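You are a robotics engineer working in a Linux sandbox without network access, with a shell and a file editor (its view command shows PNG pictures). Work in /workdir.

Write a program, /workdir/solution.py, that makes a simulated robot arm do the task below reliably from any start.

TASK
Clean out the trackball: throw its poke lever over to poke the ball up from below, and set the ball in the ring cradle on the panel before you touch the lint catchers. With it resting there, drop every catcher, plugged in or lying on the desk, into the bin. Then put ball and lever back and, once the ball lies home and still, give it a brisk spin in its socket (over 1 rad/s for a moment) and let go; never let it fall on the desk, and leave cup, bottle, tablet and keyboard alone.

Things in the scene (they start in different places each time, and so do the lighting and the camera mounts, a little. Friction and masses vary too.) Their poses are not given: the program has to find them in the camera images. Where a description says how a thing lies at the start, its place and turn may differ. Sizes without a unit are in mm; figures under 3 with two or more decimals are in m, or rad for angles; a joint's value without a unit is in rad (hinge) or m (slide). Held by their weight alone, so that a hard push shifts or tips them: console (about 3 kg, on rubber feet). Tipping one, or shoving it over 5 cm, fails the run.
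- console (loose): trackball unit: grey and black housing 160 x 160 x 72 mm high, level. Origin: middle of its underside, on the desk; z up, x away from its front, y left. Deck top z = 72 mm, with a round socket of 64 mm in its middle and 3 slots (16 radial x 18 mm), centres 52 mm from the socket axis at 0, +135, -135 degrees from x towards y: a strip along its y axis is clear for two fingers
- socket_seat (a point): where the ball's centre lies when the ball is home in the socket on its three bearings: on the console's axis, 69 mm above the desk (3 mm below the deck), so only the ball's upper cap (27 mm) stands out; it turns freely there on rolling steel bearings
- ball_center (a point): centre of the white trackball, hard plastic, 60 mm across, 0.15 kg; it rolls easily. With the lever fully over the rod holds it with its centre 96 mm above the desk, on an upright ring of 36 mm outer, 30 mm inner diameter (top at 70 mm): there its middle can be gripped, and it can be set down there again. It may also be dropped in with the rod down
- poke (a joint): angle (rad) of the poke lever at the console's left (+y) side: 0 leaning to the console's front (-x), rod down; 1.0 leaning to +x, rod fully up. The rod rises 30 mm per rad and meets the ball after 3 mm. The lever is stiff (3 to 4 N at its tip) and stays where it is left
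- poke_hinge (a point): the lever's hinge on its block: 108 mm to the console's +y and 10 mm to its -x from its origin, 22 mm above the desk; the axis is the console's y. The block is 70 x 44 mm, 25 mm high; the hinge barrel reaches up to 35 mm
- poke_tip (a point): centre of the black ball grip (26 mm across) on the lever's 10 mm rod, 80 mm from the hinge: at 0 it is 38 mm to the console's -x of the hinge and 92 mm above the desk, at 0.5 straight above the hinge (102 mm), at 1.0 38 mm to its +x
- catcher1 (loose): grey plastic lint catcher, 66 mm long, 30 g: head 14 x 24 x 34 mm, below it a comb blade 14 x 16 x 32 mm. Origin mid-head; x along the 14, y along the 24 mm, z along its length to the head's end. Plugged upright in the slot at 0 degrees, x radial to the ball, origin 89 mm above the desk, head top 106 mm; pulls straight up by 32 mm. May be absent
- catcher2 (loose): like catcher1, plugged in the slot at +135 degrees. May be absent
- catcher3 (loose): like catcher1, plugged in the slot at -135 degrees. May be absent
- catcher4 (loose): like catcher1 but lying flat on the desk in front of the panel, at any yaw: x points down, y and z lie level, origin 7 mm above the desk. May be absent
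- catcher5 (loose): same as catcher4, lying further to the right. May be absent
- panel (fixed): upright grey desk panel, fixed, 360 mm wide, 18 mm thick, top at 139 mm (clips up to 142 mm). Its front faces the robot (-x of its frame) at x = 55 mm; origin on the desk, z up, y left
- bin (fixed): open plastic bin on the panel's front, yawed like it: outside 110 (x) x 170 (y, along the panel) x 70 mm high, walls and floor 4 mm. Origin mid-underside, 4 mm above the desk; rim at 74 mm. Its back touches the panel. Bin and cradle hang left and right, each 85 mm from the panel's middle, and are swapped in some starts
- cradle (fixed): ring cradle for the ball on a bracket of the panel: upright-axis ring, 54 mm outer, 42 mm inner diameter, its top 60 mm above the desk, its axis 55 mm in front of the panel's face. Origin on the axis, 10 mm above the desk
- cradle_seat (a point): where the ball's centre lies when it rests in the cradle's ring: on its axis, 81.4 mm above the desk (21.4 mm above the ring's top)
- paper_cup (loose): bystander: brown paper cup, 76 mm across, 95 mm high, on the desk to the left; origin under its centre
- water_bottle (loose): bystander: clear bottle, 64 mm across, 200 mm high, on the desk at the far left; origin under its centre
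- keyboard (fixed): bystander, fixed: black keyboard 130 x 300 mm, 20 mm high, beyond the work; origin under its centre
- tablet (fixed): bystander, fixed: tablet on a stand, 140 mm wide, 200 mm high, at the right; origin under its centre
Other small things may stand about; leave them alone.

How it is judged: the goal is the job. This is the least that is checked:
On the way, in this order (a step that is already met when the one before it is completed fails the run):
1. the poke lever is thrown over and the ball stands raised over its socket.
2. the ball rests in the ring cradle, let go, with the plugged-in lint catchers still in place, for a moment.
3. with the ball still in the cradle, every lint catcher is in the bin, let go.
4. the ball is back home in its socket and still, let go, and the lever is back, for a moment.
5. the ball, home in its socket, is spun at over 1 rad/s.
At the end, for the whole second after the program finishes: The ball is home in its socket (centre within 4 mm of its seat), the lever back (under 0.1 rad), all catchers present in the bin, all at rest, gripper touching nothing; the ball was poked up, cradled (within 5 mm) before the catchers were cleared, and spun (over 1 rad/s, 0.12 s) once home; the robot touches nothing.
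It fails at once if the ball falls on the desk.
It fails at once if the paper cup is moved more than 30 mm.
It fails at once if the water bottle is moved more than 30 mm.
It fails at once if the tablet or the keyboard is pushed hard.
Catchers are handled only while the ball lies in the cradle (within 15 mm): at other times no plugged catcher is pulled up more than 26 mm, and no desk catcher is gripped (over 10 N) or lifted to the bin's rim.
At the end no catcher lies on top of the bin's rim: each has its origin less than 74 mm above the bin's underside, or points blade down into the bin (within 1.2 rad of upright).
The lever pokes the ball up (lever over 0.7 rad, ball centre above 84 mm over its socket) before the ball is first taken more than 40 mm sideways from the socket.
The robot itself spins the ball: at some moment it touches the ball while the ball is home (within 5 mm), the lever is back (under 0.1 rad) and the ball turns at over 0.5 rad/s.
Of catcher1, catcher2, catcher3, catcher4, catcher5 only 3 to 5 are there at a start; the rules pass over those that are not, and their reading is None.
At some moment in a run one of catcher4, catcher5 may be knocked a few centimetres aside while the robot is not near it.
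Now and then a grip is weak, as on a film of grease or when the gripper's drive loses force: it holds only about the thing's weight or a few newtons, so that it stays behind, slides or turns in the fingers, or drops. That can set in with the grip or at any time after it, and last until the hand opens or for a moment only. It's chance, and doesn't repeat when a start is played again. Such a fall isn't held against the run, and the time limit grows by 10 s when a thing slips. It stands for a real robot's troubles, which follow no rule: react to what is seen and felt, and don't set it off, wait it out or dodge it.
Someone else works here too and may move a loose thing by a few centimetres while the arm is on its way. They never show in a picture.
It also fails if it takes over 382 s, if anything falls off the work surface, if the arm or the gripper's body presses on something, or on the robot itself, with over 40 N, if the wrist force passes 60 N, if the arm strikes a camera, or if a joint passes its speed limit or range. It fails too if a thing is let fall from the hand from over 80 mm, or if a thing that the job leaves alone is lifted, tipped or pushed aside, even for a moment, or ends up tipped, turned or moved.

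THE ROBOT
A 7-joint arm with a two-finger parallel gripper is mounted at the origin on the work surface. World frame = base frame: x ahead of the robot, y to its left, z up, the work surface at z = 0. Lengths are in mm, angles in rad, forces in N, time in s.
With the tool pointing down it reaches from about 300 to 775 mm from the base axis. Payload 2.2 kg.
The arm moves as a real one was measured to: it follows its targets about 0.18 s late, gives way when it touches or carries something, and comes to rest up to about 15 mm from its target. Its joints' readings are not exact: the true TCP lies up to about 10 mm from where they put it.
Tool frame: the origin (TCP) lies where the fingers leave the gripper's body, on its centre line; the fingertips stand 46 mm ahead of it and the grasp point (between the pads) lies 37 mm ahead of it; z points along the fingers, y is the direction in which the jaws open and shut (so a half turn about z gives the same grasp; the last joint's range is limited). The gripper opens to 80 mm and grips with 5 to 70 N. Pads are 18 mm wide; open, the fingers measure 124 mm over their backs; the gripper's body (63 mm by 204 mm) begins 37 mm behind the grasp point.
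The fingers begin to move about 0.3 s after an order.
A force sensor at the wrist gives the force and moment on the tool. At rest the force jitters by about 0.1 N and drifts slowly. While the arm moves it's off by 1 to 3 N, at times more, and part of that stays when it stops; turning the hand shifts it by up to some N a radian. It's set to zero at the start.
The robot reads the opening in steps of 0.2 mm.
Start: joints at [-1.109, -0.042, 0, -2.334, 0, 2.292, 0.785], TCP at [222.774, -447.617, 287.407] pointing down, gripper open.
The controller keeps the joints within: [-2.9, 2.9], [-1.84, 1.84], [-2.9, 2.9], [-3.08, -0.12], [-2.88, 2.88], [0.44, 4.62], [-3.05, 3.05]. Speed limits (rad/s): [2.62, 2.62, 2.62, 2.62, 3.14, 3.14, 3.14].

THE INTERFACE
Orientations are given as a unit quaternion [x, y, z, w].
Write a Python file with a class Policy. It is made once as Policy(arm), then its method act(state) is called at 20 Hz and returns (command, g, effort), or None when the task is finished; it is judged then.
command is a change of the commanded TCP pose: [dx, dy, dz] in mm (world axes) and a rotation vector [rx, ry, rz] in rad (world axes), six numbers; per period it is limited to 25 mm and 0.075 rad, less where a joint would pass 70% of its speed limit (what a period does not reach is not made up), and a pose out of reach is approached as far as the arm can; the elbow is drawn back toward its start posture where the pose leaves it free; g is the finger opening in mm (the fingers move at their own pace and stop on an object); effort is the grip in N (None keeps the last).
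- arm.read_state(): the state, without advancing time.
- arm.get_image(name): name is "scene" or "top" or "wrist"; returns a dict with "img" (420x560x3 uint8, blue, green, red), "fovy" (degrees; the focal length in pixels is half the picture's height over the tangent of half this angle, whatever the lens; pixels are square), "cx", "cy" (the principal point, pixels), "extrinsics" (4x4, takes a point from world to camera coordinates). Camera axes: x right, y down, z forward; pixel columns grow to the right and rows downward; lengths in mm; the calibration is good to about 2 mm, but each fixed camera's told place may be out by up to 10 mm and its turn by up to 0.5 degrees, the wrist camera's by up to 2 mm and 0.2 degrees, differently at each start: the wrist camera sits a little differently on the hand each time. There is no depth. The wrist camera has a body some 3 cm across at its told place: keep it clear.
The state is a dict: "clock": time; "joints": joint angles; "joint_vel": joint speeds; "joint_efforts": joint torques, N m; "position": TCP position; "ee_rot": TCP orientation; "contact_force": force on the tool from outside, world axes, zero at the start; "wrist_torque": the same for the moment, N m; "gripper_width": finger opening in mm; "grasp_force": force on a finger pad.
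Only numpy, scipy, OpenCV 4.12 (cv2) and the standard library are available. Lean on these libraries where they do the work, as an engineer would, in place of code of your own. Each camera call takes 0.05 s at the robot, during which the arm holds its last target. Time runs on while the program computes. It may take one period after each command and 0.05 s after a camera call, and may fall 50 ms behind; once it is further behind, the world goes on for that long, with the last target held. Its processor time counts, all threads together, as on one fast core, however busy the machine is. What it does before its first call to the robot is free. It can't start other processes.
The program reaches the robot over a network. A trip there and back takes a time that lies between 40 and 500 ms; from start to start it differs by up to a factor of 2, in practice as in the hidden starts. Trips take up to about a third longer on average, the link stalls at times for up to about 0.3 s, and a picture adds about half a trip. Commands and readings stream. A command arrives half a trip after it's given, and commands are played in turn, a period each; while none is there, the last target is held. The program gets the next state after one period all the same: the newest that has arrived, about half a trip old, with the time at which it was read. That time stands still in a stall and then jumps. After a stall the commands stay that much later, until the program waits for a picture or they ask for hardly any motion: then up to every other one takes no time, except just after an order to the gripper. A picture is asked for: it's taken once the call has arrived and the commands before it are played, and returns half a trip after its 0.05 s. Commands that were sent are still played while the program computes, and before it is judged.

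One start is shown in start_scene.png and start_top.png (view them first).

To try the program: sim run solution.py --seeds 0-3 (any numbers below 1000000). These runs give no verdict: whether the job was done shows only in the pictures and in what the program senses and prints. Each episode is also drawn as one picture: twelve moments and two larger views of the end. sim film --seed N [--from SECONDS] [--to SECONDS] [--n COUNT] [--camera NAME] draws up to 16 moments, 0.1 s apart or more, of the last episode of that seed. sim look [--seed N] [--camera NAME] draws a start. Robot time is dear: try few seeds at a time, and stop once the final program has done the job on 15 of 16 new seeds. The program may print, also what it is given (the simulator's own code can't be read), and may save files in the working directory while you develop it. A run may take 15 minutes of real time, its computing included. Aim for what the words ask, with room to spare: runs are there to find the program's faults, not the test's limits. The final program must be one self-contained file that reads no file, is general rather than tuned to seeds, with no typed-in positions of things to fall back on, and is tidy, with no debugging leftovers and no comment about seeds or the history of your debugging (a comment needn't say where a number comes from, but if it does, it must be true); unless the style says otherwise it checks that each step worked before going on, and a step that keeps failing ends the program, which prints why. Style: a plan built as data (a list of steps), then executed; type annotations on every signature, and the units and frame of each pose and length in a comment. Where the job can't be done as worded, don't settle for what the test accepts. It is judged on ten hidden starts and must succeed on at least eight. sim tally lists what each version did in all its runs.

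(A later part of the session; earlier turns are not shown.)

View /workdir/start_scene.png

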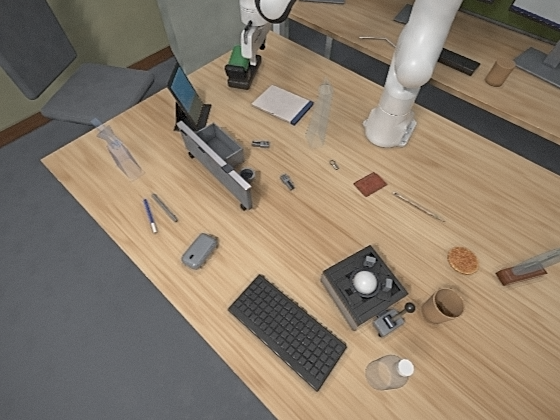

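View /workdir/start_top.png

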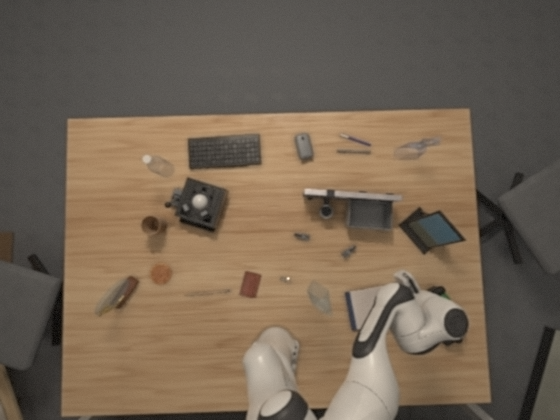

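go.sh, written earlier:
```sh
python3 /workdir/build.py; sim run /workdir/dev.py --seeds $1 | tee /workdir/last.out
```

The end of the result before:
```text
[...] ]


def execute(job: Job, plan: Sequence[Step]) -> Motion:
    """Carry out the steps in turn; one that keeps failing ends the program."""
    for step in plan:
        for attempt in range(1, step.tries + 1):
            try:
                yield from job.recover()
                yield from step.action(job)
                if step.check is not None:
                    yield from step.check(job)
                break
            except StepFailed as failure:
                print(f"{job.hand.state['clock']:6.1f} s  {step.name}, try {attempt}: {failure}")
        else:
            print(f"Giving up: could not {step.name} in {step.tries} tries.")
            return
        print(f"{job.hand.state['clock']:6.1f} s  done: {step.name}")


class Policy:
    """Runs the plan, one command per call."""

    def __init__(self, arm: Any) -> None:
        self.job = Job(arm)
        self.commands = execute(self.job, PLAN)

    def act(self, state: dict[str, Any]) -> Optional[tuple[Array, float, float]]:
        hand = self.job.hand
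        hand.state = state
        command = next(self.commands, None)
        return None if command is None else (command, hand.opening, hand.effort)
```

```bash
cd /workdir && sed -n 1350,1390p src.py; cat ed.py go.sh summ.py build.py; awk 'length>120{print NR": "length}' src.py; sim tally
```

```text

    def spin_ball(self) -> Motion:
        """Press the shut fingertips lightly on the ball's top and flick them across it."""
        hand, scene = self.hand, self.scene
        hand.opening = 0.0
        yield from self.view_console(scene.console.yaw)
        top = scene.console.to_world([0.0, 0.0, BALL_HOME_Z + BALL_RADIUS])
        flick = -scene.console.matrix[:, 1]  # away from the lever
        touch = Pose(top + TIP_DEPTH * UP - 10 * flick, scene.console.yaw)
        yield from self.enter(Approach.along(touch.moved(6 * UP), [30 * UP], 0.0, 0.0))
        touch, free = hand.reference.moved(-6 * UP), hand.force
        for depth in (5.0, 8.0, 11.0, 14.0):
            yield from hand.move(touch.moved(-depth * UP), 25.0)
            yield from hand.wait(0.6)
            DBG('press', depth, np.round(hand.error(), 1), np.round(hand.force - free, 1))
            if (hand.force - free)[2] > 2.5:
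                break
        else:
            raise StepFailed("the fingertips do not feel the ball")
        start, readings = hand.reference, []
        end = start.moved(40 * flick)
        self.way_out = [end.moved(20 * flick + 50 * UP)]
        for command in itertools.chain(hand.follow(timed_path([start, end, *self.way_out], 95.0)), hand.wait(0.6)):
            force = hand.force - free
            readings.append((hand.clock, (hand.pose.point - top) @ flick, force[2], -force @ flick))
            yield command
        clock, travelled, pressure, drag = np.transpose(readings)
        fast = np.r_[np.diff(travelled) > 1.5 * BALL_RADIUS * np.diff(clock), False]  # over 1.5 rad/s
        rolling = fast & (travelled < 12) & (pressure > 0.8)
        DBG('flick', np.diff(clock)[rolling[:-1]].sum(), np.round(pressure[rolling], 1), np.round(drag[rolling], 1))
        # The ball is plain white, so its turning is felt: a skidding fingertip drags as hard as it presses.
        if np.diff(clock)[rolling[:-1]].sum() < 0.15 or drag[rolling].sum() > 0.75 * pressure[rolling].sum():
            raise StepFailed("the flick was not felt to turn the ball briskly")

    def let_ball_run_out(self) -> Motion:
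        yield from self.hand.wait(8.0)

    # The catchers

    def drop_in_bin(self) -> Motion:
        """Carry the held catcher into the bin, low over its floor, and let go."""
def edit(*pairs):
    s=open('/workdir/src.py').read()
    for p in pairs:
        if len(p)==2:
            assert s.count(p[0])==1,(s.count(p[0]),p[0]); s=s.replace(p[0],p[1])
        else:
            assert s.count(p[0])==1,(s.count(p[0]),p[0]); a=s.index(p[0]);b=s.index(p[1],a);s=s[:a]+p[2]+s[b:]
    open('/workdir/src.py','w').write(s)
python3 /workdir/build.py; sim run /workdir/dev.py --seeds $1 | tee /workdir/last.out
import re,sys,pickle,cv2,numpy as np
T=open('/workdir/last.out').read();ims=[]
for blk in re.split(r'(?m)^(?=seed \d+: )',T):
    m=re.search(r'record (\w+)',blk)
    if not m: continue
    print('\n'.join(l for l in blk.splitlines() if not re.search(r'done: (?!let the ball)|printed|drawn|^\d+ run',l)).replace('peaks (forces smoothed over 0.04 s; joint_speed as a share of its limit)',''))
    try: L,P=pickle.load(open('/workdir/data/%s.pkl'%m[1],'rb'))
    except Exception: continue
    t=open('/workdir/data/%s.txt'%m[1]).read();k=re.findall(r'pic (\d+) \S+ \S+\ncradled',t)
    sc=[l for l in t.splitlines() if l.startswith('slot')];print('   ',' '.join(x[5:] for x in sc))
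    a=P[int(k[-1])]['img'] if k else P[0]['img']
    ims.append(cv2.putText(np.hstack([a[:330,:],P[-1]['img'][:330,60:450]]).copy(),blk[:blk.index(':')],(5,25),0,.8,(0,255,255),2))
ims+=[ims[0]*0]*(len(ims)%2);cv2.imwrite('/workdir/m.png',np.vstack([np.hstack(ims[i:i+2]) for i in range(0,len(ims),2)]))
"""src.py -> solution.py (debug lines stripped) and dev.py (with recording)."""
import re
s=open('/workdir/src.py').read()
open('/workdir/solution.py','w').write(''.join(l for l in s.splitlines(True) if 'DBG(' not in l))
open('/workdir/dev.py','w').write(s+'''

import pickle, time, traceback
np.set_printoptions(suppress=True, linewidth=170)
TXT=[];PICS=[];LOG=[]
_print=print
def DBG(*a): TXT.append(' '.join(map(str,a)))
def print(*a): DBG(*a); _print(*a)
def SHOW(*a): return ''
class Rec:
    def __init__(s,arm): s.arm=arm
    def read_state(s): return s.arm.read_state()
    def get_image(s,n):
        d=s.arm.get_image(n);DBG('pic',len(PICS),n,round(LOG[-1][0]['clock'],1) if LOG else 0);PICS.append(d);return d
_P=Policy
class Policy(_P):
    def __init__(s,arm): s.name='r'+__import__('uuid').uuid4().hex[:6]; _print('record',s.name); super().__init__(Rec(arm))
    def save(s):
        pickle.dump((LOG,PICS),open('/workdir/data/%s.pkl'%s.name,'wb'));open('/workdir/data/%s.txt'%s.name,'w').write('\\n'.join(TXT)+'\\n')
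    def act(s,st):
        try: r=super().act(st)
        except Exception: print(traceback.format_exc()); r=None
        LOG.append((st,s.job.hand.reference.vector))
        if r is None or len(LOG)%1500==0: s.save()
        elif len(LOG)%400==0: open('/workdir/data/%s.txt'%s.name,'w').write('\\n'.join(TXT)+'\\n')
        return r
''')
378: 125
480: 162
689: 121
890: 142
959: 124
964: 125
1027: 138
1172: 121
1215: 124
1276: 132
1292: 126
1455: 133
1468: 142
1482: 177
1499: 121
1522: 125
1543: 125
1545: 121
1567: 127
1608: 123
1613: 123
versions 1-3: 29 runs
version 4, probe3.py: 1 runs, on seeds 1; peak wrist force 2 N, highest fall 0 mm, largest shift of a thing to be left alone 0 mm
version 5, dev.py: 1 runs, on seeds 5; peak wrist force 2 N, highest fall 0 mm, largest shift of a thing to be left alone 0 mm
version 6, /workdir/dev.py: 1 runs, on seeds 5; peak wrist force 11 N, highest fall 0 mm, largest shift of a thing to be left alone 0 mm
version 7, /workdir/dev.py: 1 runs, on seeds 5; peak wrist force 10 N, highest fall 21 mm, largest shift of a thing to be left alone 0 mm
version 8, /workdir/dev.py: 4 runs, on seeds 0-3; peak wrist force 16 N, highest fall 16 mm, largest shift of a thing to be left alone 290 mm
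version 9, /workdir/dev.py: 1 runs, on seeds 1; peak wrist force 22 N, highest fall 25 mm, largest shift of a thing to be left alone 0 mm
version 10, /workdir/dev.py: 1 runs, on seeds 1; peak wrist force 26 N, highest fall 13 mm, largest shift of a thing to be left alone 381 mm
version 11, /workdir/dev.py: 1 runs, on seeds 1; peak wrist force 9 N, highest fall 14 mm, largest shift of a thing to be left alone 0 mm
version 12, /workdir/dev.py: 8 runs, on seeds 6-13; peak wrist force 18 N, highest fall 23 mm, largest shift of a thing to be left alone 0 mm
version 13, exp.py: 1 runs, on seeds 9; peak wrist force 4 N, highest fall 0 mm, largest shift of a thing to be left alone 0 mm
version 14, exp.py: 1 runs, on seeds 13; peak wrist force 8 N, highest fall 0 mm, largest shift of a thing to be left alone 0 mm
version 15, exp.py: 2 runs, on seeds 14-15; peak wrist force 11 N, highest fall 21 mm, largest shift of a thing to be left alone 0 mm
The program as it stands hasn't run.
```

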